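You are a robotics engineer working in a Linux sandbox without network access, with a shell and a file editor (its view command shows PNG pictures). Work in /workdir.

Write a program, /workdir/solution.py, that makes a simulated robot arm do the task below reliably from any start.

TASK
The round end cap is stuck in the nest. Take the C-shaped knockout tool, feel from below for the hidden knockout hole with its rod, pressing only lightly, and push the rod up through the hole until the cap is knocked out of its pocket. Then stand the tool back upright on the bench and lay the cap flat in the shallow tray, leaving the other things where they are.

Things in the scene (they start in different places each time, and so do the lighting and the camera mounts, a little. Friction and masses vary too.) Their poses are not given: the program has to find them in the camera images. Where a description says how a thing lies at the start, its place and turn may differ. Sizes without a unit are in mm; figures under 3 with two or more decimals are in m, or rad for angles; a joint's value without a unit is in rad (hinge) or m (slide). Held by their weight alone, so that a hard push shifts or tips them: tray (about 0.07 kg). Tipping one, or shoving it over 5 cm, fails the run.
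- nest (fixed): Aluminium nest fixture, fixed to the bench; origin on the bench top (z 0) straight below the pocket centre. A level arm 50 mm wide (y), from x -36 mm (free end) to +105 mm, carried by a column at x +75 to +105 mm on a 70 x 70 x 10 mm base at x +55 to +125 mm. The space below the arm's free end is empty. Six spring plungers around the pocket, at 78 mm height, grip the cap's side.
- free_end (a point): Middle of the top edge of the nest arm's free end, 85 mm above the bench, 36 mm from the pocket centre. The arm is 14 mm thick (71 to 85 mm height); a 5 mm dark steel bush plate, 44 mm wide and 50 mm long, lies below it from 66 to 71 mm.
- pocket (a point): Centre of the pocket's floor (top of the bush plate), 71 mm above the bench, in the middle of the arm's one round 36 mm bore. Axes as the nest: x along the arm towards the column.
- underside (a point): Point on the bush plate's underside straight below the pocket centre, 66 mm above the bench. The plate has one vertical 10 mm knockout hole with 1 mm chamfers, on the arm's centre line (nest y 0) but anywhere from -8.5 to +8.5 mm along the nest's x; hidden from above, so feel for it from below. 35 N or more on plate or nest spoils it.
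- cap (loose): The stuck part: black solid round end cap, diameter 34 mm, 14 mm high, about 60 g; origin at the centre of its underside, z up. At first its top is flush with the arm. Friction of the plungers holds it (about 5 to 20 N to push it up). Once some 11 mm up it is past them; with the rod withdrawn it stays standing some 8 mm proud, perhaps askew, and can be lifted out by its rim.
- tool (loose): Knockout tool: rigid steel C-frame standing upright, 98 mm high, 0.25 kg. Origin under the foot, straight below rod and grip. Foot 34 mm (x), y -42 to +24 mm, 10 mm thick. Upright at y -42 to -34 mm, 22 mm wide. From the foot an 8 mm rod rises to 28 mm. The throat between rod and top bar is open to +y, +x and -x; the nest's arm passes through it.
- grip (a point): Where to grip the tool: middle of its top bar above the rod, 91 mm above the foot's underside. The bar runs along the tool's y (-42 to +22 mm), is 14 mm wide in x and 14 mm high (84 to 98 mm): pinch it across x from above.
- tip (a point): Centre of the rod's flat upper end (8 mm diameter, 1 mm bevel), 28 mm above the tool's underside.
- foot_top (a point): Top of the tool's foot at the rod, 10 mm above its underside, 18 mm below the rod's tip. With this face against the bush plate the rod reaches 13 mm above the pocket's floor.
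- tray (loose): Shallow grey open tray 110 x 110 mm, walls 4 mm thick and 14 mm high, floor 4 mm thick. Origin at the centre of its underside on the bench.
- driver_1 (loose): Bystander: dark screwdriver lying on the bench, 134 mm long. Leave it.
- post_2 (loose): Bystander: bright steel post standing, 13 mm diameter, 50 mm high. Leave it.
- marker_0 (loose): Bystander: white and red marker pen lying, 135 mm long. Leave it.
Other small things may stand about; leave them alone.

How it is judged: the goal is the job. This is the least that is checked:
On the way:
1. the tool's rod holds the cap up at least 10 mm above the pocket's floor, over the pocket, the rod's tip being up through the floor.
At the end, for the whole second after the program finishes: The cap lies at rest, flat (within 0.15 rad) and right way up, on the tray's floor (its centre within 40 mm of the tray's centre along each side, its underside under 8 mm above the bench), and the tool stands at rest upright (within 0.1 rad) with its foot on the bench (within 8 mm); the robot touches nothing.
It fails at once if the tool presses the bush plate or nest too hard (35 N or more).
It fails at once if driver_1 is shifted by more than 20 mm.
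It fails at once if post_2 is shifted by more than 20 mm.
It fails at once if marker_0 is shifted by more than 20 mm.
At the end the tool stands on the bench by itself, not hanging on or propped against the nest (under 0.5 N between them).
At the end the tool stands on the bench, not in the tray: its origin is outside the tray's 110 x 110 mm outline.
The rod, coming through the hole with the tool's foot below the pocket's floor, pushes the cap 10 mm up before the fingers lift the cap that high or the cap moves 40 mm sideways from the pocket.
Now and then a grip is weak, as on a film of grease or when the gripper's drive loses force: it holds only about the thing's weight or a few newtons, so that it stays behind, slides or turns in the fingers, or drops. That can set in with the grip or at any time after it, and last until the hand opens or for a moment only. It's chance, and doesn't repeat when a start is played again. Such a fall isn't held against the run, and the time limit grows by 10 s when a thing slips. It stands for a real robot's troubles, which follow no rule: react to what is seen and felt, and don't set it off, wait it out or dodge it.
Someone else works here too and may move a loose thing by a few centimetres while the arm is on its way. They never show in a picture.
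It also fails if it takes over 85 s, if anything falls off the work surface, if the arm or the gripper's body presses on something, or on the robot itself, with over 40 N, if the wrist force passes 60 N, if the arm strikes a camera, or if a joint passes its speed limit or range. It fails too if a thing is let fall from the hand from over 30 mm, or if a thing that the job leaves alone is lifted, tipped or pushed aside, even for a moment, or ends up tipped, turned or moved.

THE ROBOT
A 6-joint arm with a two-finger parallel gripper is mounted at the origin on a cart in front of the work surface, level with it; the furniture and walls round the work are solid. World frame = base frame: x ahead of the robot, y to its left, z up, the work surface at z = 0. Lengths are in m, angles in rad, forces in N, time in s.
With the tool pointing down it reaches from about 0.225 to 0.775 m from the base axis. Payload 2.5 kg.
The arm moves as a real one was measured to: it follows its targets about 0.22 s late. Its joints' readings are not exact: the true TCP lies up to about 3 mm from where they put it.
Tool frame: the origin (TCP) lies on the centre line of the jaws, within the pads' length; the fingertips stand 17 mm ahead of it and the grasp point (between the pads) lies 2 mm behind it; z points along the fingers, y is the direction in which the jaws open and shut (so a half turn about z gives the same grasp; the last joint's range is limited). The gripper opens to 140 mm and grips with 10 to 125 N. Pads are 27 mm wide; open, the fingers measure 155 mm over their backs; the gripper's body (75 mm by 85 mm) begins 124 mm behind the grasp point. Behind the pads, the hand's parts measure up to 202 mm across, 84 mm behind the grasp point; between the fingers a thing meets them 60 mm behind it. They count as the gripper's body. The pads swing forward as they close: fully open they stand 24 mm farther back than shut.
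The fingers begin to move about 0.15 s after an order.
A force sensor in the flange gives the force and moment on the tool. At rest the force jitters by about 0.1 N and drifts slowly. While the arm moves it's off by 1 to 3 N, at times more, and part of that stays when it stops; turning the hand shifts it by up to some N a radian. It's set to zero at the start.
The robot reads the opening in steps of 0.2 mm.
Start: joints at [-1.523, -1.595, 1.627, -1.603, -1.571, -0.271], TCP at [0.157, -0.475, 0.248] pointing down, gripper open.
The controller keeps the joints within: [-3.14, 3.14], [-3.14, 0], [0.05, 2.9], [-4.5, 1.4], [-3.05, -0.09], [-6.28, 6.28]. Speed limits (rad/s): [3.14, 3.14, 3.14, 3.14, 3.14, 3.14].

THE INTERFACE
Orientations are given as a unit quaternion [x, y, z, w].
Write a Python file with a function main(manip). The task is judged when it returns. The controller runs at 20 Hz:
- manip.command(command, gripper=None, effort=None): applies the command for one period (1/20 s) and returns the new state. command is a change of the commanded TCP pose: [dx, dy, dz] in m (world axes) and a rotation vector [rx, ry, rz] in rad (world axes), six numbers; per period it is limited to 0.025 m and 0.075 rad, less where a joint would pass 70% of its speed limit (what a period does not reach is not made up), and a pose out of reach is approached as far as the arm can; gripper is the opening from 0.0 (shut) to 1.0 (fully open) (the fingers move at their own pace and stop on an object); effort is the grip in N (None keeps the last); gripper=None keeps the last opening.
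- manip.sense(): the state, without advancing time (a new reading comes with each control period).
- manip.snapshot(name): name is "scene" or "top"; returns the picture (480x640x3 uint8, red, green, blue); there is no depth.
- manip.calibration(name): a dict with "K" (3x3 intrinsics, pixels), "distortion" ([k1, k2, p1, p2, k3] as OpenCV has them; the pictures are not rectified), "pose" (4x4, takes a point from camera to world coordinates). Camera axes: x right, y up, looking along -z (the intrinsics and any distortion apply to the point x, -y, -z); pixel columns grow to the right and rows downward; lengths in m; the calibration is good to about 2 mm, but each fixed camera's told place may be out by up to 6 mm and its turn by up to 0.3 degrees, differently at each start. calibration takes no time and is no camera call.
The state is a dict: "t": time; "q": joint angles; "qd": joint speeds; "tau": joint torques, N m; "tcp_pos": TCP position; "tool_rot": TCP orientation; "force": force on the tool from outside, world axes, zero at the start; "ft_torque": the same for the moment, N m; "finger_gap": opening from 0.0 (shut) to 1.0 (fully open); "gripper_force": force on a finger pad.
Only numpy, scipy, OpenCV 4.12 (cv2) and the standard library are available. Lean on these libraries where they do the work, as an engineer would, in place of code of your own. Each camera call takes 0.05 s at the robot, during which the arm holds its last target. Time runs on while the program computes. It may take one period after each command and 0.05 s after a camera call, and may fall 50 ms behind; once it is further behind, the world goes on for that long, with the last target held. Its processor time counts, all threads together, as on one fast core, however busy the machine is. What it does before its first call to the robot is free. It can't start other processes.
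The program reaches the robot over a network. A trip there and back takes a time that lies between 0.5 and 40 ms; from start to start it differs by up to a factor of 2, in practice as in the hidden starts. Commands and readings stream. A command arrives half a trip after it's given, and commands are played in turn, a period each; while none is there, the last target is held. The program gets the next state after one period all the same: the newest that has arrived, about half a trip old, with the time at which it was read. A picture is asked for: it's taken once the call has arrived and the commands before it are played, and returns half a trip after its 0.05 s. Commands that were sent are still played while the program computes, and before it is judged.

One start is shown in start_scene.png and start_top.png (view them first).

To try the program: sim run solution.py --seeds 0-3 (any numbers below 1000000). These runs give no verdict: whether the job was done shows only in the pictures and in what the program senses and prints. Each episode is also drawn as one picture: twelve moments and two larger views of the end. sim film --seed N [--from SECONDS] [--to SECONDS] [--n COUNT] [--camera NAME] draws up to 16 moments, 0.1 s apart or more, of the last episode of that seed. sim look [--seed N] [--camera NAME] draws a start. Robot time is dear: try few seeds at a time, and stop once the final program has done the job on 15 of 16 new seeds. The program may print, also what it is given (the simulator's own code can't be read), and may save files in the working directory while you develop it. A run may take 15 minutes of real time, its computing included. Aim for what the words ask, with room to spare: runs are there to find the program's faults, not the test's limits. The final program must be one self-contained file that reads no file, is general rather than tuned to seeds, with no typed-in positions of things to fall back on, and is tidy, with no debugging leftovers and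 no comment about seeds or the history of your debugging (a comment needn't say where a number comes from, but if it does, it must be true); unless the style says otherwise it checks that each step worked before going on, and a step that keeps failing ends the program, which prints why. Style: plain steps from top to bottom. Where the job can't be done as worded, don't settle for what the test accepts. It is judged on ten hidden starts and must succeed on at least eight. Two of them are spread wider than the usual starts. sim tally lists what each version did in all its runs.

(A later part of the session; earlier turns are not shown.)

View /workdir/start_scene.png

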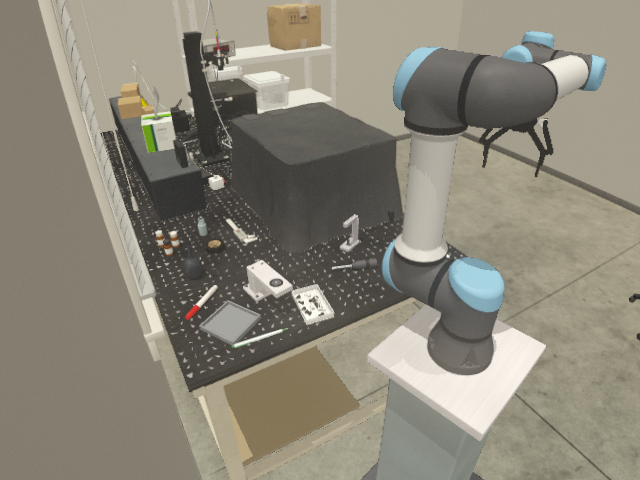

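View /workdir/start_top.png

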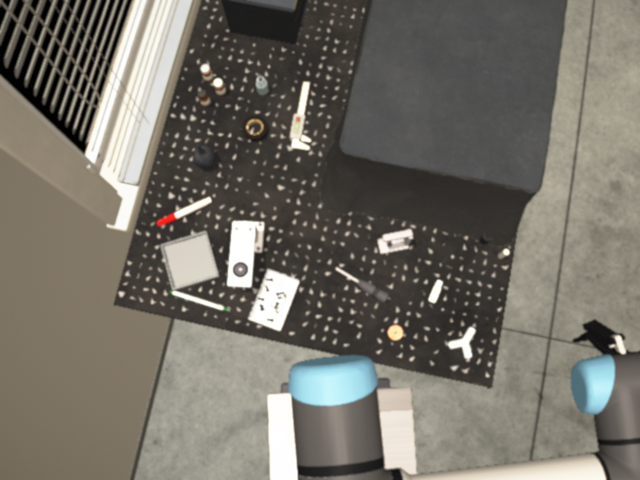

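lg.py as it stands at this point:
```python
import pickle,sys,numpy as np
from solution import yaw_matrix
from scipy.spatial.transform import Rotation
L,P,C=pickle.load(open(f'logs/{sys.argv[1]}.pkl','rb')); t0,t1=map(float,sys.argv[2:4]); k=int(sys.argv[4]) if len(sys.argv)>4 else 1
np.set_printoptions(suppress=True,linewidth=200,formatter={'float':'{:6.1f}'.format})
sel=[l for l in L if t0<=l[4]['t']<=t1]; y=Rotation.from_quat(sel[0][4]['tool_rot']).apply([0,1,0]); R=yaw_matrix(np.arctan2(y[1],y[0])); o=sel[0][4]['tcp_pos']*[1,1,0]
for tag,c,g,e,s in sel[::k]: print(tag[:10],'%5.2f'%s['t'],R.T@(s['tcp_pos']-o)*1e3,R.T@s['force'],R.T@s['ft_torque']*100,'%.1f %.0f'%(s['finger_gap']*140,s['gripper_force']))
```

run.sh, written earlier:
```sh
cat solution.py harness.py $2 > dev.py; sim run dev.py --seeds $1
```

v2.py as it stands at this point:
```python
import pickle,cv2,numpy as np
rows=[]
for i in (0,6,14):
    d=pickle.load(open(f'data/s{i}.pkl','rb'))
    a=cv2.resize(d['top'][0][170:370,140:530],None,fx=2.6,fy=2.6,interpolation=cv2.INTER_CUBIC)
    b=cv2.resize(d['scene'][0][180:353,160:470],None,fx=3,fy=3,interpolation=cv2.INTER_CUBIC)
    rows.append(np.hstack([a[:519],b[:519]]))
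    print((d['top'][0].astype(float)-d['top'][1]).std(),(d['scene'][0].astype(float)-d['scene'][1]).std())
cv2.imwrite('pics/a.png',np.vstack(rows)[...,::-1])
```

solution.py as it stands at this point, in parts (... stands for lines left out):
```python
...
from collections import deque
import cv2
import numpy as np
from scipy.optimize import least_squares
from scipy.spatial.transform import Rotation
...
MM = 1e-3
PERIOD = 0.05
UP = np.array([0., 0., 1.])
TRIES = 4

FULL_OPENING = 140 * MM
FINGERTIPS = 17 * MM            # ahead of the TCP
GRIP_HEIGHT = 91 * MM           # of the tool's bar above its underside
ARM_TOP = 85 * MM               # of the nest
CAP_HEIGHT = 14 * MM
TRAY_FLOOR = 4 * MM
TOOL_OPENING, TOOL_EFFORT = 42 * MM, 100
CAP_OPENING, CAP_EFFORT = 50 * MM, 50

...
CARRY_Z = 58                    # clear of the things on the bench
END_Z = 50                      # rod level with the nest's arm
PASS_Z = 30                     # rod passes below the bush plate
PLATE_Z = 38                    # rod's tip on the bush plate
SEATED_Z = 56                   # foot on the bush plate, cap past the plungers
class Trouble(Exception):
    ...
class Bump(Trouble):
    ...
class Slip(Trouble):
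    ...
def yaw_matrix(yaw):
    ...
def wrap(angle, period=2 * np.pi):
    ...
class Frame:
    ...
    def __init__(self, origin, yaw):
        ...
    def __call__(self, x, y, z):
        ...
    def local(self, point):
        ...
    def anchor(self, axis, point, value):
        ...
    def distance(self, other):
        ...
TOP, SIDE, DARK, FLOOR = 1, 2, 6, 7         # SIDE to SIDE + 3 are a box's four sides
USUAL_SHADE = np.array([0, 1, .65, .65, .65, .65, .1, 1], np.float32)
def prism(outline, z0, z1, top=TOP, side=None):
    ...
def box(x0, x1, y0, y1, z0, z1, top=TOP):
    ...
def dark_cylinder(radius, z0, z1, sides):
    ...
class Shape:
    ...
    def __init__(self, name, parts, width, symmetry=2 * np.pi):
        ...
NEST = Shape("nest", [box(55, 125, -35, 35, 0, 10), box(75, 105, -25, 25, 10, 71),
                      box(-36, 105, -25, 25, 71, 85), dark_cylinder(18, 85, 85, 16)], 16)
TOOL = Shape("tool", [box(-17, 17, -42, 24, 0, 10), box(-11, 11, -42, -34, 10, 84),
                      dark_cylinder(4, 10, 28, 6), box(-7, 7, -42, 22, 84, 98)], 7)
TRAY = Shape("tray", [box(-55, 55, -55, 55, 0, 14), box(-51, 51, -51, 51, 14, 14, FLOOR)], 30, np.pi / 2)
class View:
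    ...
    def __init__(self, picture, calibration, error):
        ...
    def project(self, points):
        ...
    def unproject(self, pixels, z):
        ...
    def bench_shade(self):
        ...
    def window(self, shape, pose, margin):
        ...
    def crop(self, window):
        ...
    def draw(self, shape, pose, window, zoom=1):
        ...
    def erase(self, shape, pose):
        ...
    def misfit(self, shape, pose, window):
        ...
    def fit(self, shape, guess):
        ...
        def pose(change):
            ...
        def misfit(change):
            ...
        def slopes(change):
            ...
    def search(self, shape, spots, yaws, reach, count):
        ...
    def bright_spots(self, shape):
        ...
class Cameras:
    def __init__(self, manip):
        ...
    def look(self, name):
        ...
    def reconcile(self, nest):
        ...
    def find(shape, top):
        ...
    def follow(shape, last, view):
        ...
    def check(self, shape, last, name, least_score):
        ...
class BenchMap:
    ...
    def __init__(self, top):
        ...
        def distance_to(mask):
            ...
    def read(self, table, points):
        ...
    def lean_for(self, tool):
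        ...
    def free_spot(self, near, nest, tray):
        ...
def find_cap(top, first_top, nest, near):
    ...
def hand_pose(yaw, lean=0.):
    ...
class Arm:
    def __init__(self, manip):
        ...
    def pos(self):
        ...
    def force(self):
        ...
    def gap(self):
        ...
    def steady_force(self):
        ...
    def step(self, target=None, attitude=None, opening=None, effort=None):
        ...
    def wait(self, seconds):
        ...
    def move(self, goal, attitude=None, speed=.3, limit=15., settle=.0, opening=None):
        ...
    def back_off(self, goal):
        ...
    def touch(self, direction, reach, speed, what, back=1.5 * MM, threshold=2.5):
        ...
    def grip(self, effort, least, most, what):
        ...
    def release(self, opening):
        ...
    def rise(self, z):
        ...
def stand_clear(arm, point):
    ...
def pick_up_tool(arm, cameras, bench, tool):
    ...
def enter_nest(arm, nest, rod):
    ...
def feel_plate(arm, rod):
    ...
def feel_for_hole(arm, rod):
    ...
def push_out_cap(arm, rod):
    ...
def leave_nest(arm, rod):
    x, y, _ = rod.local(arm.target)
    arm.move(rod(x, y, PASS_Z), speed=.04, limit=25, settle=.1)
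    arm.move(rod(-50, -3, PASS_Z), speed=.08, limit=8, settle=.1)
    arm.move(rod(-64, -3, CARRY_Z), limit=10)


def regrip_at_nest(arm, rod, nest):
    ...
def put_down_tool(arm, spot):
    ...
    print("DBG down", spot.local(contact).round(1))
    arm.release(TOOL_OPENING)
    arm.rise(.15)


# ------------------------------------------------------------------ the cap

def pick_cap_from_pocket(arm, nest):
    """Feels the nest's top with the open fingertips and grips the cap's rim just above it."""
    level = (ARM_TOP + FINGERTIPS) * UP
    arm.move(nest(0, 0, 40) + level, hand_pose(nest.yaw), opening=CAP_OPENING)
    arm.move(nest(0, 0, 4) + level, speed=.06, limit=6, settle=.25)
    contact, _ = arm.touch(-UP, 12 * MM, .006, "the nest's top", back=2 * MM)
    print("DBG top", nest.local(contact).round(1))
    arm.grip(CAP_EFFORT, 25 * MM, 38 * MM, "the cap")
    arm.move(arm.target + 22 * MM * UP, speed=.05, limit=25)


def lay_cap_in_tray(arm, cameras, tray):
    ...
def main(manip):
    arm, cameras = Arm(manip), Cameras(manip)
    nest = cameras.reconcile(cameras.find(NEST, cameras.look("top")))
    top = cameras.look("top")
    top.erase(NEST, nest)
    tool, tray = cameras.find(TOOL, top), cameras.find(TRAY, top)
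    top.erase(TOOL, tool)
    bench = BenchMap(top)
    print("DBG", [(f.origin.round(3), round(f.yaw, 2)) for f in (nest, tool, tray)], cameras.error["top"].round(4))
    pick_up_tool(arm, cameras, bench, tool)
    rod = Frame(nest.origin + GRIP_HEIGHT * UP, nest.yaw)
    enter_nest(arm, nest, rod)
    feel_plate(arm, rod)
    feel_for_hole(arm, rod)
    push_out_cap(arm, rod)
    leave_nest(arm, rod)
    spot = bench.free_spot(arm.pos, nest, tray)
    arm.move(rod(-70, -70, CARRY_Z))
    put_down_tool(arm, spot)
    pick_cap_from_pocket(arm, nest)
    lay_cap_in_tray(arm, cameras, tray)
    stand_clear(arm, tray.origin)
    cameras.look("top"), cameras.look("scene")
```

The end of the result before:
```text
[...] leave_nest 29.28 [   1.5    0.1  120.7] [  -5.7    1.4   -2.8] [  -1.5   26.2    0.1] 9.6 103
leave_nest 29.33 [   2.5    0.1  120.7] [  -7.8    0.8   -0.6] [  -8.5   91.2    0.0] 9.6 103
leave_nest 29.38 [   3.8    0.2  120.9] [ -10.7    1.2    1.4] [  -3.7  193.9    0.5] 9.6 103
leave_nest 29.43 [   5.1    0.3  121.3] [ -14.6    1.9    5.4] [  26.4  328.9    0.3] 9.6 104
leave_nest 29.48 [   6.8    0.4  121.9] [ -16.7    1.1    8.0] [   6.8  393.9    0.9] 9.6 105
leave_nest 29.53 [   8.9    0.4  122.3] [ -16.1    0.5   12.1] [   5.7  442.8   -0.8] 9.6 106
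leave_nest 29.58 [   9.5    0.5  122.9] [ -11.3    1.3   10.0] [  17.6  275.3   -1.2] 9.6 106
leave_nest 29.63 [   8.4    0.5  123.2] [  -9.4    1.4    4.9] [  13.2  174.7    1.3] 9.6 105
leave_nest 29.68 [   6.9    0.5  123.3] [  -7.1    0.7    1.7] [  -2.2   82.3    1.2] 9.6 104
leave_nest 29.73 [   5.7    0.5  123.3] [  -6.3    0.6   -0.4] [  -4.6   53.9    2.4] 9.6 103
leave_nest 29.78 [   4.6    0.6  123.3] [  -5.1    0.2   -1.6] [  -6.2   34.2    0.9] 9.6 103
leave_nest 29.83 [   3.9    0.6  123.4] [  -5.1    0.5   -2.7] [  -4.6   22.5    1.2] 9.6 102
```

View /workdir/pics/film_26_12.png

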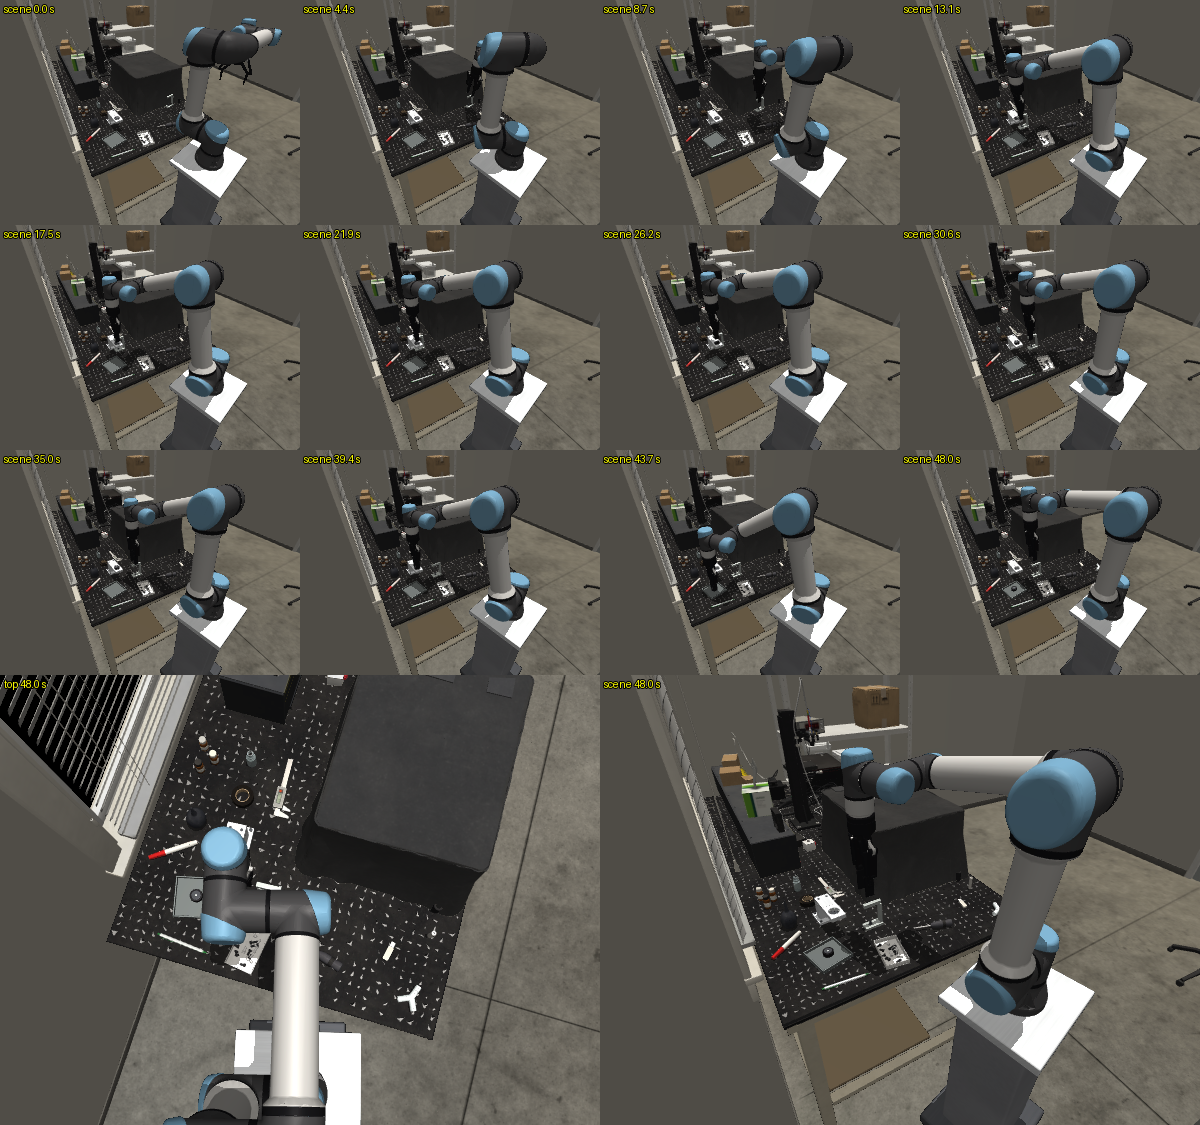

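```bash
cd /workdir; sim film --seed 0 --from 25 --to 31 --n 4; cat > pc.py <<'E'
import pickle,sys,numpy as np,cv2
from solution import *
rows=[]
for k in sys.argv[2:]:
    L,P,C=pickle.load(open(f'logs/{k}.pkl','rb')); ims=[]
    p=np.array(eval(sys.argv[1]))
    for tag,n,t,im in P[-4:]:
        u,v=View(im,C[n],np.zeros(3)).project(p)[0].astype(int)
        a=cv2.resize(im[v-50:v+50,u-50:u+50],None,fx=5,fy=5,interpolation=cv2.INTER_CUBIC); cv2.putText(a,f'{k} {tag} {t:.1f}',(5,15),0,.5,(255,255,0)); ims.append(a)
    rows.append(np.hstack(ims))
cv2.imwrite('pics/a.png',np.vstack(rows)[...,::-1])
E
python3 pc.py "[.51,.18,.07]" 204261 185237
```

View /workdir/pics/a.png

```text
picture: /workdir/pics/part_0_0.png
```

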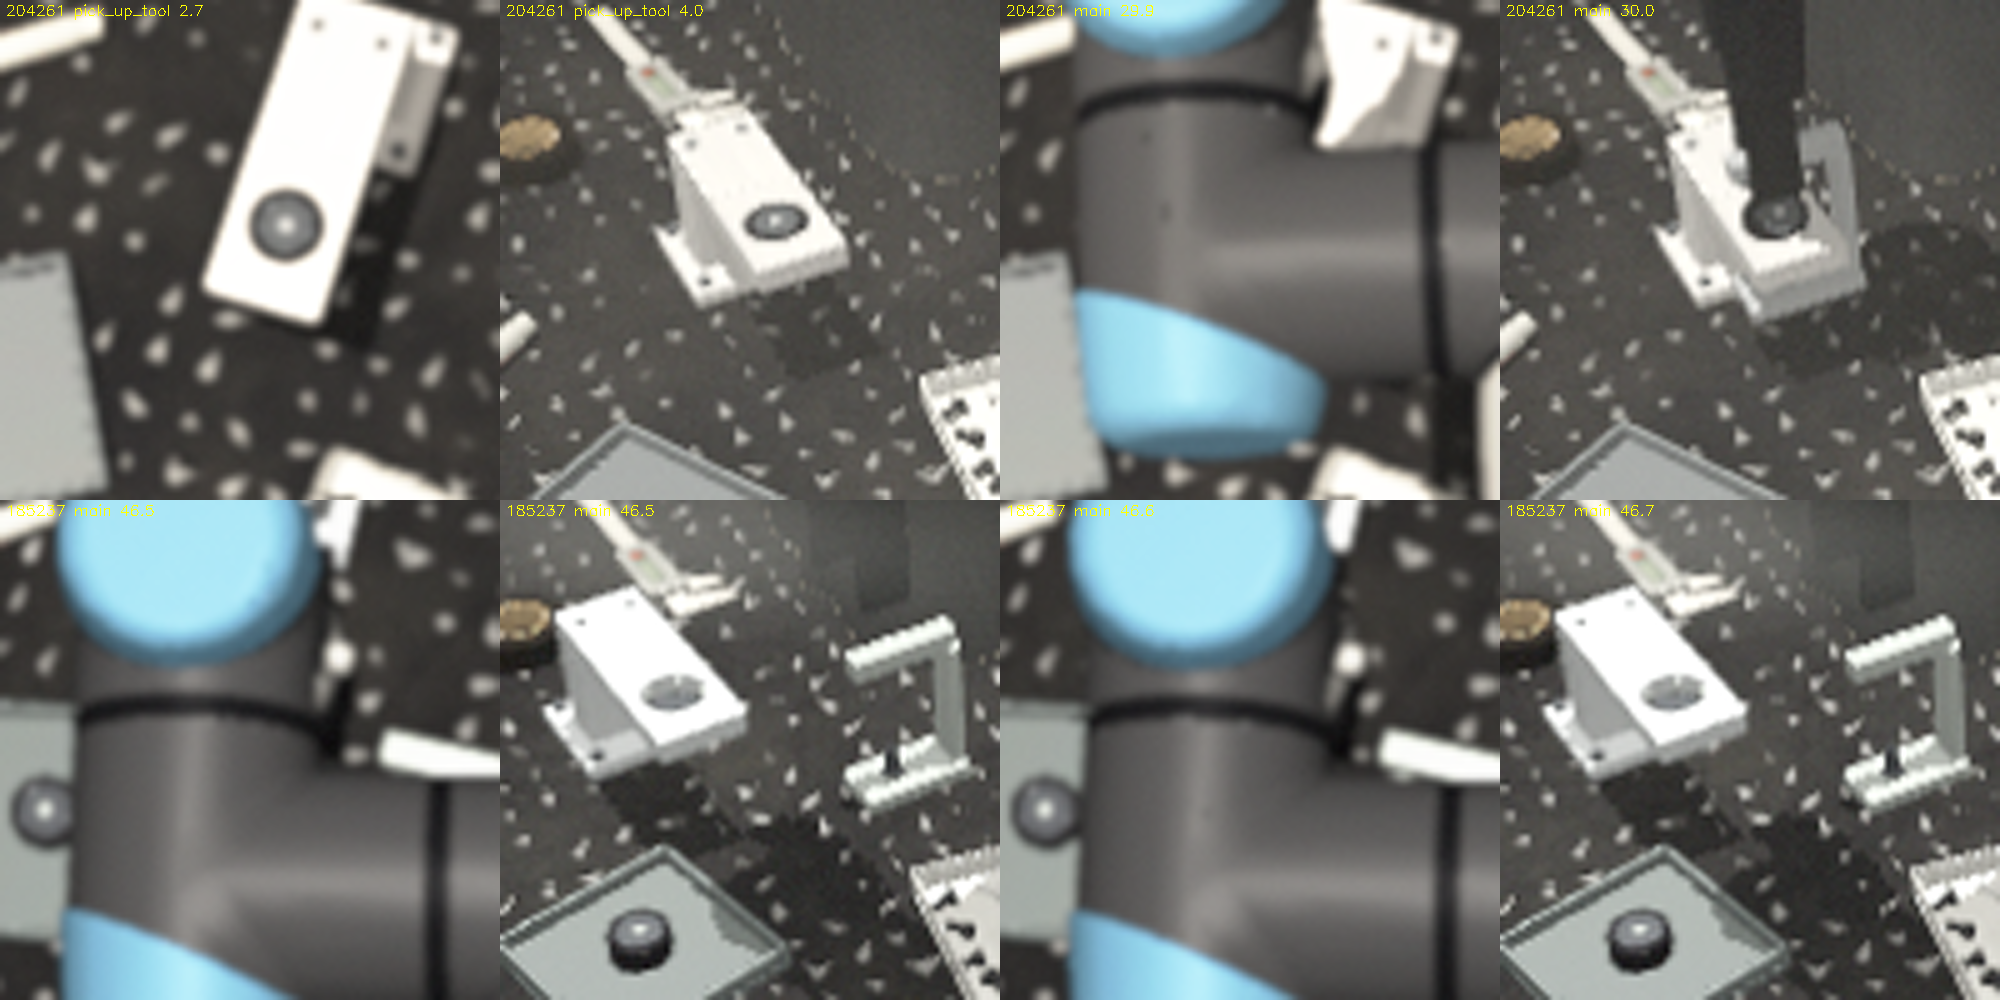

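```bash
cd /workdir; python3 lg.py 185237 38.1 39.1 | cut -c1-200; python3 lg.py 185237 5.6 7.3
python3 - <<'E'
s=open('solution.py').read()
s=s.replace("GRIP_HEIGHT = 91 * MM           # of the tool's bar above its underside","GRIP_HEIGHT = 96 * MM           # of the TCP above the tool's underside")
s=s.replace("arm.move(rod(x, y, PASS_Z), speed=.04, limit=25, settle=.1)\n    arm.move(rod(-50, -3, PASS_Z)","arm.move(rod(x, y, PLATE_Z - 4), speed=.04, limit=25, settle=.25)\n    arm.move(rod(-50, -3, PLATE_Z - 4)")
s=s.replace("    pick_cap_from_pocket(arm, nest)\n    lay",'    cameras.look("top"), cameras.look("scene")\n    pick_cap_from_pocket(arm, nest)\n    lay')
s=s.replace('    stand_clear(arm, tray.origin)\n    cameras.look("top"), cameras.look("scene")\n','    stand_clear(arm, tray.origin)\n')
open('solution.py','w').write(s)
E
sh run.sh 0-3 | grep -v drawn
```

```text
pick_cap_f 38.12 [   0.0    0.0  102.5] [   1.0   -1.2    0.2] [   4.0    4.2    2.5] 50.1 0
pick_cap_f 38.17 [  -0.0    0.0  102.9] [   0.8   -0.8    0.2] [   3.5    4.1    1.1] 50.1 0
pick_cap_f 38.22 [  -0.0   -0.0  103.3] [   0.7   -0.7   -0.1] [   3.5    4.3    1.7] 50.1 0
pick_cap_f 38.27 [  -0.0   -0.0  103.5] [   0.9   -0.8   -0.1] [   2.9    3.5    2.3] 50.1 0
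pick_cap_f 38.32 [  -0.0   -0.0  103.7] [   1.0   -0.9   -0.0] [   3.5    5.8    1.9] 50.1 0
pick_cap_f 38.37 [  -0.0   -0.0  103.8] [   1.1   -1.1    0.3] [   3.8    5.5    2.8] 49.1 0
pick_cap_f 38.42 [  -0.0    0.0  103.8] [   1.0   -0.9    0.3] [   3.1    5.0    2.1] 45.3 0
pick_cap_f 38.47 [   0.0    0.0  103.9] [   1.0   -0.9    0.3] [   3.5    6.4    1.0] 41.2 0
pick_cap_f 38.52 [  -0.0   -0.0  103.9] [   0.8   -0.7    0.3] [   3.4    5.1    1.3] 37.2 0
pick_cap_f 38.57 [  -0.0   -0.0  103.9] [   0.9   -0.6    2.0] [   9.5  -15.6    1.7] 33.3 5
pick_cap_f 38.62 [  -0.1   -0.0  104.0] [   1.1   -1.0    1.3] [   5.8   -4.2    1.7] 32.1 20
pick_cap_f 38.67 [  -0.0   -0.0  104.1] [   1.0   -0.9    1.1] [   5.6   -0.9    1.6] 32.1 20
pick_cap_f 38.72 [  -0.1   -0.0  104.1] [   2.5   -0.3   10.3] [  25.7  -62.2    2.7] 29.8 53
pick_cap_f 38.77 [  -0.2   -0.1  104.2] [   1.0   -0.7    2.6] [   3.2   12.1    0.8] 29.8 52
pick_cap_f 38.82 [  -0.2   -0.1  104.3] [   1.2   -0.7    2.7] [   2.9   12.4    1.4] 29.8 52
pick_cap_f 38.87 [  -0.2   -0.1  104.3] [   0.9   -0.8    2.6] [   2.2   13.5    0.8] 29.8 52
pick_cap_f 38.92 [  -0.2   -0.1  104.3] [   0.9   -0.8    2.8] [   2.1   14.0    1.3] 29.8 52
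pick_cap_f 38.97 [  -0.2   -0.1  104.3] [   1.2   -0.9    2.8] [   2.3   14.0    0.6] 29.8 52
pick_cap_f 39.02 [  -0.2   -0.1  104.2] [   1.0   -0.9    2.9] [   1.4   13.8    0.7] 29.8 52
pick_cap_f 39.07 [  -0.2   -0.1  104.3] [   0.9   -1.0    2.8] [   1.7   13.5    0.9] 29.8 52
pick_up_to  5.62 [   0.0    0.0   91.2] [   0.2   -0.5   -0.6] [   2.4  -31.8    0.7] 42.0 0
pick_up_to  5.67 [   1.8   -0.0   91.3] [  -0.2   -0.6   -1.1] [   4.1  -34.3    2.3] 42.0 0
pick_up_to  5.72 [   4.1   -0.0   91.5] [   0.1   -0.9   -0.9] [   4.3  -35.3    1.9] 42.0 0
pick_up_to  5.77 [   6.8    0.0   91.7] [   0.6   -1.1   -0.4] [   2.8  -37.5    1.4] 42.0 0
pick_up_to  5.82 [   9.4    0.0   92.0] [   0.2   -0.8    0.1] [  -3.5  -19.0    1.8] 42.0 0
pick_up_to  5.87 [  11.6    0.1   92.2] [  -0.5   -0.2    0.7] [   2.4  -20.4    1.7] 42.0 0
pick_up_to  5.92 [  13.2    0.1   92.4] [  -0.1   -0.6    0.6] [   3.3  -21.9    2.2] 42.0 0
pick_up_to  5.97 [  14.4    0.1   92.5] [  -0.7   -1.1    0.5] [   7.8  -24.7    3.3] 42.0 0
pick_up_to  6.02 [  15.2    0.1   92.6] [  -0.3   -1.2    0.4] [   8.8  -23.2    3.2] 42.0 0
pick_up_to  6.07 [  15.7    0.1   92.6] [  -3.0   -1.7    1.4] [   0.2   23.8    5.9] 41.1 1
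pick_up_to  6.12 [  16.1    0.0   92.6] [  -2.5   -1.2    0.9] [   0.7   30.4    4.7] 37.2 1
pick_up_to  6.17 [  16.3    0.0   92.6] [  -0.2   -1.1   -0.0] [   4.1  -39.2    3.1] 33.2 0
pick_up_to  6.22 [  16.5    0.0   92.6] [   0.1   -0.9   -0.1] [   2.9  -41.2    3.1] 29.1 0
pick_up_to  6.27 [  16.6    0.0   92.6] [   0.1   -0.8   -0.2] [   2.6  -41.0    1.7] 25.3 0
pick_up_to  6.32 [  16.6    0.0   92.6] [  -0.0   -0.7   -0.4] [   1.0  -41.6    1.4] 21.2 0
pick_up_to  6.37 [  16.7   -0.0   92.6] [  -0.1   -0.6   -0.4] [   3.9  -39.4    1.9] 17.2 0
pick_up_to  6.42 [  16.7    0.0   92.6] [  -1.7   -0.6    1.1] [   1.2   29.5    6.8] 13.5 14
pick_up_to  6.47 [  16.6    0.0   92.7] [  -0.4   -0.9    0.9] [  -1.3  -29.9    2.8] 13.2 21
pick_up_to  6.52 [  16.7    0.0   92.7] [  -0.6   -0.8    0.9] [   0.2  -27.4    2.4] 13.2 21
pick_up_to  6.57 [  16.7    0.0   92.7] [   2.4   -5.2   19.2] [-122.5   40.9   26.4] 10.1 80
pick_up_to  6.62 [  16.5    0.1   93.0] [  -0.3   -1.6    4.1] [ -19.4  -16.7    6.8] 9.5 103
pick_up_to  6.67 [  16.5    0.1   93.0] [  -0.5   -1.2    4.0] [ -16.4  -17.5    6.7] 9.5 103
pick_up_to  6.72 [  16.5    0.1   93.0] [  -0.4   -1.3    4.1] [ -15.9  -16.1    5.9] 9.5 103
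pick_up_to  6.77 [  16.5    0.1   93.0] [  -0.5   -1.3    4.2] [ -17.2  -15.8    6.1] 9.5 103
pick_up_to  6.82 [  16.5    0.1   93.0] [  -0.5   -1.1    3.9] [ -15.9  -16.4    5.4] 9.5 103
pick_up_to  6.87 [  16.5    0.1   93.0] [  -0.2   -1.0    4.1] [ -15.9  -16.1    5.1] 9.5 103
pick_up_to  6.92 [  16.5    0.1   93.0] [  -0.5   -1.6    4.0] [ -16.3  -16.0    5.5] 9.5 103
pick_up_to  6.97 [  16.5    0.1   93.0] [  -0.5   -1.2    4.2] [ -15.3  -15.9    6.2] 9.5 103
pick_up_to  7.02 [  16.5    0.1   93.0] [  -0.8   -1.1    1.8] [   1.7  -15.2    3.5] 9.5 103
pick_up_to  7.07 [  16.8    0.0   93.2] [  -0.7   -0.8   -2.9] [   3.9  -55.9    2.9] 9.5 103
pick_up_to  7.12 [  17.0   -0.2   94.0] [   0.0   -0.6   -3.5] [  -4.0  -62.6    1.8] 9.5 103
pick_up_to  7.17 [  17.0   -0.2   95.7] [   1.1   -0.6   -3.7] [  -2.8  -57.3    0.9] 9.5 103
pick_up_to  7.22 [  17.0   -0.2   98.0] [   1.0   -1.1   -2.6] [   0.2  -54.7    1.5] 9.5 103
pick_up_to  7.27 [  16.9   -0.1  100.4] [   1.3   -0.8   -2.8] [  -0.6  -53.2    1.3] 9.5 103
seed 0: ran (41.83 s, 1.0 s of it while the program computed)
  peaks (forces smoothed over 0.04 s; joint_speed as a share of its limit): {'wrist_N': 11.24, 'joint_speed': 0.37}
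  printed:
    log 204261
      0.0 DBG [(array([ 0.514,  0.165, -0.   ]), -0.29), (array([ 0.459, -0.137, -0.   ]), 0.2), (array([ 0.451,  0.315, -0.   ]), 0.22)] [ 0.0062  0.001  -0.    ]
      2.7 DBG check tool top 0.87 [0. 0. 0.] 0.0
      4.0 DBG check tool scene 0.81 [-1.3  5.5  0. ] -0.02
      4.0 DBG lean 0
      6.7 DBG grip the tool's bar 8.8 104 [1.1 0.1 3.2]
     11.8 DBG x [-39.9  -8.   49.7] aside 0.9
     16.1 DBG y [-13.1  11.5  29.7]
     18.1 DBG z [-13.2  -0.   38.1]
     23.3 DBG edge [ 3.5 -0.1 38.6]
     28.0 DBG seat [ 5.8 -0.1 55.9] [ 2.   0.3 -6.6]
     30.8 DBG spot [ 0.482  0.064 -0.   ] 0.061
     35.1 DBG down [-0.1  0.  96.5]
     39.4 DBG top [  0.   -0.  101.9]
     40.3 DBG grip the cap 11.3 51 [ 5.6 -2.4  2.2]
    aceback (most recent call last):
      File "/workdir/dev.py", line 636, in main
        try: _main(spy)
             ~~~~~^^^^^
      File "/workdir/dev.py", line 610, in main
        pick_cap_from_pocket(arm, nest)
        ~~~~~~~~~~~~~~~~~~~~^^^^^^^^^^^
      File "/workdir/dev.py", line 574, in pick_cap_from_pocket
        arm.grip(CAP_EFFORT, 25 * MM, 38 * MM, "the cap")
        ~~~~~~~~^^^^^^^^^^^^^^^^^^^^^^^^^^^^^^^^^^^^^^^^^
      File "/workdir/dev.py", line 420, in grip
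        raise Trouble(f"the fingers closed to {self.gap / MM:.0f} mm, which is not {what}")
    program.Trouble: the fingers closed to 11 mm, which is not the cap
seed 1: ran (8.65 s, 0.9 s of it while the program computed)
  peaks (forces smoothed over 0.04 s; joint_speed as a share of its limit): {'wrist_N': 5.59, 'joint_speed': 0.25}
  printed:
    log 204038
      0.0 DBG [(array([ 0.494,  0.09 , -0.   ]), 0.26), (array([ 0.497, -0.13 , -0.   ]), 0.17), (array([ 0.561,  0.332, -0.   ]), 1.35)] [-0.0015  0.0013 -0.    ]
      2.7 DBG check tool top 0.79 [-0.1 -0.   0. ] -0.0
      4.0 DBG check tool scene 0.75 [-0.4  0.3  0. ] 0.03
      4.0 DBG lean 0.2
      7.1 DBG grip the tool's bar 13.2 17 [-0.7  0.1  1.7]
    ^^^^^^^^
      File "/workdir/dev.py", line 463, in pick_up_tool
        arm.move(arm.target + 15 * MM * UP, limit=30)
        ~~~~~~~~^^^^^^^^^^^^^^^^^^^^^^^^^^^^^^^^^^^^^
      File "/workdir/dev.py", line 377, in move
        self.step(start + (goal - start) * share, Rotation.from_rotvec(turn * share) * first, opening)
        ~~~~~~~~~^^^^^^^^^^^^^^^^^^^^^^^^^^^^^^^^^^^^^^^^^^^^^^^^^^^^^^^^^^^^^^^^^^^^^^^^^^^^^^^^^^^^^
      File "/workdir/dev.py", line 360, in step
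        raise Slip(f"the grip gave way (gap {self.gap / MM:.0f} mm, {self.state['gripper_force']:.0f} N)")
    program.Slip: the grip gave way (gap 13 mm, 17 N)
seed 2: ran (49.99 s, 0.95 s of it while the program computed)
  peaks (forces smoothed over 0.04 s; joint_speed as a share of its limit): {'wrist_N': 15.83, 'joint_speed': 0.34}; upsets: ['tool was moved 19 mm at 3.2 s']
  printed:
    log 190310
      0.0 DBG [(array([ 0.518,  0.168, -0.   ]), -0.24), (array([ 0.474, -0.135, -0.   ]), -0.05), (array([ 0.576,  0.335, -0.   ]), 0.28)] [ 0.0069 -0.0038 -0.    ]
      2.5 DBG check tool top 0.92 [ 0. -0.  0.] -0.0
      3.8 DBG check tool scene 0.7 [14.9 -0.6  0. ] -0.0
      4.6 DBG check tool scene 0.82 [ 0.3 -0.9  0. ] -0.02
      4.6 DBG lean 0
      7.3 DBG grip the tool's bar 8.7 104 [ 0.6 -0.9  5.3]
     12.6 DBG x [-37.2  -8.   49.7] aside -15.1
     17.4 DBG y [-13.2  18.2  29.7]
     19.6 DBG z [-13.2  -0.1  38.5]
     23.9 DBG edge [-0.4 -0.1 38.5]
     28.8 DBG seat [ 1.8 -0.1 56.2] [ 1.3 -0.  -6. ]
     31.4 DBG spot [ 0.48   0.044 -0.   ] 0.061
     35.8 DBG down [ 0.   0.  96.8]
     40.2 DBG top [ -0.   -0.  101.9]
     41.1 DBG grip the cap 29.8 53 [-0.7 -1.1  2. ]
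     43.0 DBG check tray scene 0.76 [-1.1 -0.3  0. ] -0.03
     46.1 DBG tray [-0.1 -0.  27.7]
seed 3: ran (38.58 s, 1.0 s of it while the program computed)
  peaks (forces smoothed over 0.04 s; joint_speed as a share of its limit): {'wrist_N': 31.0, 'joint_speed': 0.35}; upsets: ['tool was moved 25 mm at 2.3 s']
  printed:
    log 205560
      0.0 DBG [(array([ 0.508,  0.06 , -0.   ]), 0.05), (array([ 0.497, -0.158, -0.   ]), -0.06), (array([ 0.559,  0.352, -0.   ]), 1.44)] [-0.0012 -0.0028 -0.    ]
      2.6 DBG check tool top 0.85 [-13.8  20.    0. ] -0.01
      4.0 DBG check tool scene 0.73 [ 3.  -2.1  0. ] 0.02
      4.0 DBG lean 0
      6.7 DBG grip the tool's bar 8.8 104 [ 2.  -0.4  4.9]
     11.4 DBG x [-40.   -7.9  49.7] aside 2.6
     15.3 DBG y [-13.2   8.6  29.8]
     17.5 DBG z [-13.2   0.1  38.5]
     20.2 DBG edge [-9.1  0.1 38.5]
     25.0 DBG seat [-6.8  0.1 56.2] [ 1.4  0.3 -6.3]
     27.5 DBG spot [ 0.463 -0.049 -0.   ] 0.061
     31.7 DBG down [-0.   0.1 96.8]
     36.2 DBG top [  0.1  -0.  102. ]
     37.1 DBG grip the cap 18.8 43 [-17.2  -0.   24.4]
    aceback (most recent call last):
      File "/workdir/dev.py", line 636, in main
        try: _main(spy)
             ~~~~~^^^^^
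      File "/workdir/dev.py", line 610, in main
        pick_cap_from_pocket(arm, nest)
        ~~~~~~~~~~~~~~~~~~~~^^^^^^^^^^^
      File "/workdir/dev.py", line 574, in pick_cap_from_pocket
        arm.grip(CAP_EFFORT, 25 * MM, 38 * MM, "the cap")
        ~~~~~~~~^^^^^^^^^^^^^^^^^^^^^^^^^^^^^^^^^^^^^^^^^
      File "/workdir/dev.py", line 420, in grip
        raise Trouble(f"the fingers closed to {self.gap / MM:.0f} mm, which is not {what}")
    program.Trouble: the fingers closed to 19 mm, which is not the cap
4 run
```

```bash
cd /workdir; cat > pc.py <<'E'
import pickle,sys,numpy as np,cv2
from solution import *
class M:
    def __init__(s,P,C): s.P,s.C=P,C
    def snapshot(s,n): return next(p[3] for p in s.P if p[1]==n)
    def calibration(s,n): return s.C[n]
rows=[]
for k in sys.argv[1:]:
    L,P,C=pickle.load(open(f'logs/{k}.pkl','rb')); ims=[]
    c=Cameras(M(P,C)); p=c.reconcile(c.find(NEST,c.look('top')))(0,0,85)
    for tag,n,t,im in P[1:2]+[p for p in P if p[2]>25][:4]:
        u,v=View(im,C[n],c.error[n]).project(p)[0].astype(int)
        a=cv2.resize(im[v-20:v+20,u-20:u+20],None,fx=10,fy=10,interpolation=cv2.INTER_CUBIC); cv2.putText(a,f'{k} {tag} {t:.1f}',(5,15),0,.5,(255,255,0)); ims.append(a)
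    rows.append(np.hstack((ims+[ims[0]*0]*5)[:5]))
cv2.imwrite('pics/a.png',np.vstack(rows)[...,::-1])
E
python3 pc.py 204261 190310 205560; python3 lg.py 205560 36.3 37.2
```

View /workdir/pics/a.png

```text
pick_cap_f 36.33 [   0.0    0.0  103.5] [   0.1    0.3   -0.4] [   0.3   -0.1   -0.4] 50.1 0
pick_cap_f 36.38 [  -0.0    0.0  103.7] [   0.1    0.4   -0.4] [  -0.2    0.3   -0.4] 50.1 0
pick_cap_f 36.42 [  -0.0    0.0  103.8] [   0.2    0.5   -0.3] [  -0.0   -0.1   -0.2] 49.1 0
pick_cap_f 36.48 [  -0.0   -0.0  103.9] [  -0.1    0.2   -0.4] [  -0.2    0.1    0.2] 45.3 0
pick_cap_f 36.52 [  -0.0    0.0  103.9] [   0.0    0.4   -0.4] [  -0.3    0.5    0.3] 41.2 0
pick_cap_f 36.58 [   0.0   -0.0  103.9] [  -0.0    0.3   -0.3] [  -1.1    0.5   -0.3] 37.2 0
pick_cap_f 36.62 [  -0.0    0.0  104.0] [   0.1    0.2   -0.5] [  -0.6    0.6    0.3] 33.3 0
pick_cap_f 36.67 [   0.0   -0.0  104.0] [   2.5    0.2    1.8] [  -4.6  -91.7    0.6] 29.3 1
pick_cap_f 36.73 [   0.5   -0.0  103.9] [   7.3    0.2    7.1] [  -4.4 -236.7    2.6] 25.7 14
pick_cap_f 36.77 [   0.5   -0.0  104.1] [  14.2   -1.1   18.6] [ -66.5 -447.3    5.7] 21.9 43
pick_cap_f 36.83 [   0.6   -0.1  104.5] [  16.5   -1.0   23.9] [ -61.7 -554.8    4.8] 19.7 43
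pick_cap_f 36.88 [   0.6   -0.1  104.7] [  17.4   -0.9   25.1] [ -67.0 -593.1    4.0] 19.1 43
pick_cap_f 36.92 [   0.6   -0.1  104.8] [  17.9   -1.1   25.7] [ -62.0 -601.4    4.7] 18.8 43
pick_cap_f 36.98 [   0.6   -0.1  104.9] [  17.0   -0.7   24.7] [ -60.9 -583.4    4.5] 18.8 43
pick_cap_f 37.02 [   0.6   -0.1  104.9] [  17.4   -1.0   24.5] [ -60.6 -583.6    4.7] 18.8 43
pick_cap_f 37.08 [   0.6   -0.1  104.9] [  17.2   -0.8   24.4] [ -60.8 -583.8    4.2] 18.8 43
```

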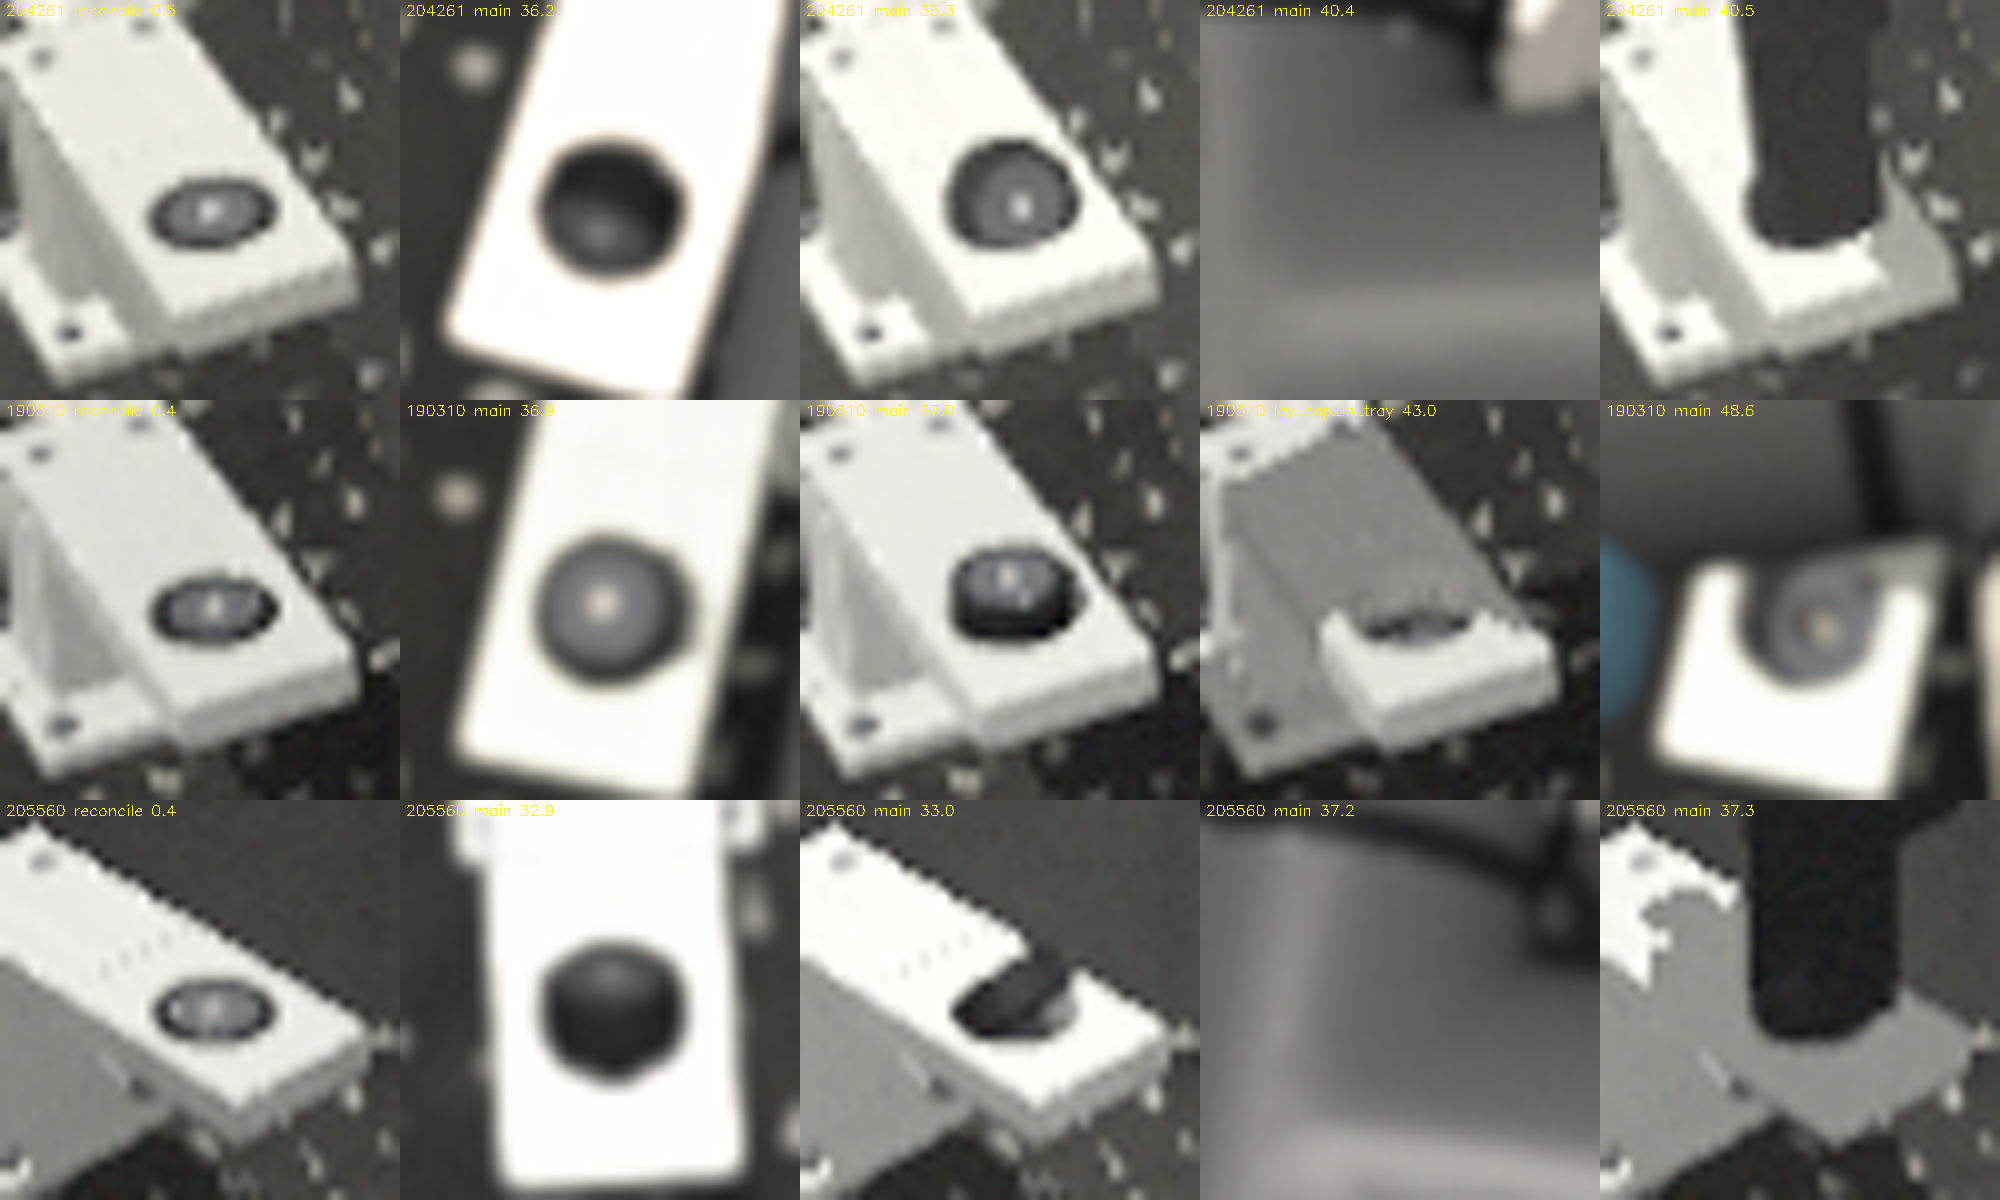

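```bash
cd /workdir; python3 lg.py 204038 5.9 7.3; python3 lg.py 204261 5.6 6.9;  python3 lg.py 190310 12.3 13.0
```

```text
pick_up_to  5.91 [   0.0    0.0   96.3] [   1.4   -0.6    0.1] [   0.6  -34.7   -2.3] 42.0 0
pick_up_to  5.96 [   2.6    0.0   96.5] [   1.8   -0.0    0.1] [   0.3  -37.0   -3.0] 42.0 0
pick_up_to  6.01 [   5.4    0.1   96.7] [   1.7    0.1    0.3] [  -0.3  -41.2   -1.7] 42.0 0
pick_up_to  6.06 [   8.1    0.1   97.0] [   1.0    0.4    0.7] [  -1.7  -37.5   -1.2] 42.0 0
pick_up_to  6.11 [  10.3    0.1   97.2] [   1.3   -0.5    0.5] [  -3.3  -25.9    0.5] 42.0 0
pick_up_to  6.16 [  11.9    0.1   97.4] [   1.0   -0.1    0.6] [  -2.0  -19.7   -1.2] 42.0 0
pick_up_to  6.21 [  13.0    0.1   97.5] [   1.5   -0.1    1.1] [   1.9  -22.0   -2.2] 42.0 0
pick_up_to  6.26 [  13.8    0.1   97.5] [   1.4   -0.4    0.8] [   3.3  -21.6   -3.4] 42.0 0
pick_up_to  6.31 [  14.3    0.1   97.6] [   0.4   -0.1    1.6] [   0.8   -3.2   -3.1] 39.7 0
pick_up_to  6.36 [  14.7    0.1   97.5] [   0.1   -0.5    1.3] [  -4.3    1.5   -1.1] 35.8 0
pick_up_to  6.41 [  15.0    0.0   97.5] [  -1.4   -1.0    2.2] [ -16.1   40.9    1.6] 31.8 1
pick_up_to  6.46 [  15.1    0.0   97.5] [  -0.5   -0.6    1.2] [  -6.7   42.7    1.3] 27.7 1
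pick_up_to  6.51 [  15.2    0.0   97.5] [  -1.6   -0.4    1.5] [  -8.8   41.3    1.8] 23.9 1
pick_up_to  6.56 [  15.3    0.0   97.5] [   0.1    0.3    0.1] [   2.3   18.5   -0.3] 19.8 1
pick_up_to  6.61 [  15.3    0.0   97.5] [   0.2   -0.5    1.4] [ -11.3   -4.4   10.5] 15.8 4
pick_up_to  6.66 [  15.3    0.1   97.6] [  -2.1   -2.0    5.2] [ -64.8   34.1    3.5] 12.9 23
pick_up_to  6.71 [  15.3    0.1   97.6] [   1.3   -0.3    2.0] [  -4.4  -24.4   -1.7] 12.9 23
pick_up_to  6.76 [  15.3    0.1   97.6] [   1.2   -0.3    2.0] [  -4.1  -22.6   -1.3] 12.9 23
pick_up_to  6.81 [  15.1    0.1   97.8] [  -0.0    1.1    6.8] [  26.8   -1.4   -4.6] 8.8 104
pick_up_to  6.86 [  15.1    0.2   97.9] [   1.1   -1.0    5.4] [ -13.4   -7.2    0.9] 8.8 105
pick_up_to  6.91 [  15.3    0.1   97.7] [   1.6   -0.2    0.7] [   1.4  -31.5   -2.3] 12.9 24
pick_up_to  6.96 [  15.3    0.1   97.6] [   0.9   -0.2    1.5] [   6.3  -19.8   -2.2] 13.2 18
pick_up_to  7.01 [  15.3    0.1   97.6] [   0.8    0.2    1.6] [   4.9  -20.2   -1.5] 13.2 17
pick_up_to  7.06 [  15.3    0.1   97.6] [   0.9   -0.2    1.5] [   5.0  -20.1   -3.3] 13.2 17
pick_up_to  7.11 [  15.3    0.1   97.6] [   0.7   -0.2    1.7] [   4.2  -19.7   -2.6] 13.2 17
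pick_up_to  7.16 [  15.3    0.1   97.6] [   0.7    0.0    1.2] [   4.1  -19.5   -1.6] 13.2 17
pick_up_to  5.62 [   0.0    0.0   97.2] [  -0.5    0.1    0.2] [   0.8    2.6   -0.2] 42.0 0
pick_up_to  5.67 [  -0.0    0.0   96.8] [  -1.0    0.4    0.3] [   1.0    2.7    0.3] 42.0 0
pick_up_to  5.72 [  -0.0    0.0   96.5] [  -1.0    0.5   -0.3] [   1.9    3.7    0.5] 42.0 0
pick_up_to  5.77 [  -0.0    0.0   96.3] [  -0.9    0.5   -0.2] [   2.0    3.1   -0.3] 42.0 0
pick_up_to  5.82 [  -0.0    0.0   96.2] [  -1.1    0.2    0.0] [  -0.0    2.6   -0.2] 42.0 0
pick_up_to  5.87 [  -0.0    0.0   96.1] [  -1.0    0.3    0.1] [   1.0    3.8    0.2] 42.0 0
pick_up_to  5.92 [  -0.0    0.0   96.1] [  -1.2    0.4   -0.0] [   0.9    3.0   -0.1] 39.7 0
pick_up_to  5.97 [  -0.0    0.0   96.1] [  -0.9    0.6    0.1] [   0.9    3.5    0.5] 35.8 0
pick_up_to  6.02 [  -0.0    0.0   96.0] [  -0.9    0.2   -0.0] [   0.6    3.9   -0.0] 31.8 0
pick_up_to  6.07 [  -0.0    0.0   96.0] [  -1.0    0.3    0.2] [   0.2    3.4   -0.9] 27.7 0
pick_up_to  6.12 [  -0.0    0.0   96.0] [  -1.6    0.3    0.6] [   0.1   63.5    1.9] 23.9 1
pick_up_to  6.17 [  -0.1    0.0   96.0] [  -2.2    0.1    0.9] [  -3.1   38.4    0.1] 19.8 0
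pick_up_to  6.22 [  -0.1    0.0   96.0] [  -1.9    0.4    0.4] [  -2.5   30.5    1.1] 15.8 0
pick_up_to  6.27 [  -0.1    0.0   96.0] [  -2.3    1.0   -1.8] [   9.2   22.1    0.2] 12.9 23
pick_up_to  6.32 [   0.0   -0.0   96.0] [  -1.0    0.3   -0.4] [  -6.6   -8.6   -1.7] 13.0 23
pick_up_to  6.37 [   0.0   -0.0   95.9] [  -0.8    0.2   -0.4] [  -7.5   -7.5   -1.9] 13.0 23
pick_up_to  6.42 [  -0.2    0.0   96.1] [  -3.3    0.5    5.9] [  -6.6   21.0   -1.5] 8.8 103
pick_up_to  6.47 [  -0.2    0.2   96.3] [  -1.2   -0.1    3.7] [ -10.4   21.4    0.3] 8.8 104
pick_up_to  6.52 [  -0.3    0.1   96.3] [  -1.3    0.1    3.2] [  -8.8   18.1    0.8] 8.8 104
pick_up_to  6.57 [  -0.2    0.2   96.3] [  -1.3    0.2    3.0] [  -8.7   18.8    0.0] 8.8 104
pick_up_to  6.62 [  -0.3    0.1   96.3] [  -1.4   -0.2    3.2] [  -8.4   18.4    0.3] 8.8 104
pick_up_to  6.67 [  -0.3    0.1   96.3] [  -1.2    0.2    3.1] [  -8.9   18.4    0.4] 8.8 104
pick_up_to  6.72 [  -0.2    0.2   96.3] [  -1.0    0.1    3.2] [  -8.7   18.4   -0.4] 8.8 104
pick_up_to  6.77 [  -0.2    0.2   96.3] [  -1.3    0.2    3.2] [  -8.6   19.1    0.7] 8.8 104
pick_up_to  6.82 [  -0.2    0.2   96.3] [  -1.5    0.1    2.7] [  -6.8   21.0   -0.2] 8.8 104
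pick_up_to  6.87 [  -0.2    0.1   96.3] [  -1.2    0.5   -0.8] [  12.3   19.8    0.6] 8.8 103
enter_nest 12.31 [   0.0    0.0  145.8] [   1.9    1.3   -2.4] [  -8.8  -62.0    0.2] 8.7 103
enter_nest 12.36 [  -0.3   -0.0  145.7] [   3.8    1.1   -1.8] [  -8.5 -125.2   -2.7] 8.7 103
enter_nest 12.41 [  -0.6   -0.0  145.6] [   5.6    1.3   -1.6] [  -7.8 -188.5   -4.0] 8.7 103
enter_nest 12.46 [  -0.9   -0.0  145.5] [   5.9    1.4   -1.3] [  -8.5 -235.2   -6.4] 8.7 103
enter_nest 12.51 [  -0.5   -0.1  145.4] [   3.0    1.6   -2.6] [ -12.5 -115.7   -1.5] 8.7 103
enter_nest 12.56 [   0.5   -0.0  145.5] [   0.1    1.5   -2.2] [  -7.6   10.7    2.6] 8.7 103
enter_nest 12.61 [   1.7   -0.0  145.6] [   0.6    2.0   -2.9] [  -9.7   -0.2    2.6] 8.7 103
enter_nest 12.66 [   2.8   -0.0  145.6] [   0.5    1.8   -2.1] [ -10.2   -4.2    2.1] 8.7 103
enter_nest 12.71 [   3.6    0.0  145.5] [   0.4    1.8   -1.8] [  -9.2   -3.0    3.1] 8.7 103
enter_nest 12.76 [   4.1   -0.0  145.4] [   0.5    1.7   -1.9] [  -8.8   -2.5    2.4] 8.7 103
enter_nest 12.81 [   4.4   -0.0  144.9] [   0.6    1.5   -1.6] [  -9.1   -0.9    1.7] 8.7 103
enter_nest 12.86 [   4.6   -0.0  143.6] [   0.6    1.3   -1.5] [  -9.3   -1.1    3.0] 8.7 103
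enter_nest 12.91 [   4.8   -0.0  141.6] [   0.4    1.4   -2.0] [  -9.9    0.5    2.2] 8.7 103
enter_nest 12.96 [   4.9   -0.0  139.0] [  -0.2    1.1   -1.9] [  -9.3    0.7    1.6] 8.7 103
```

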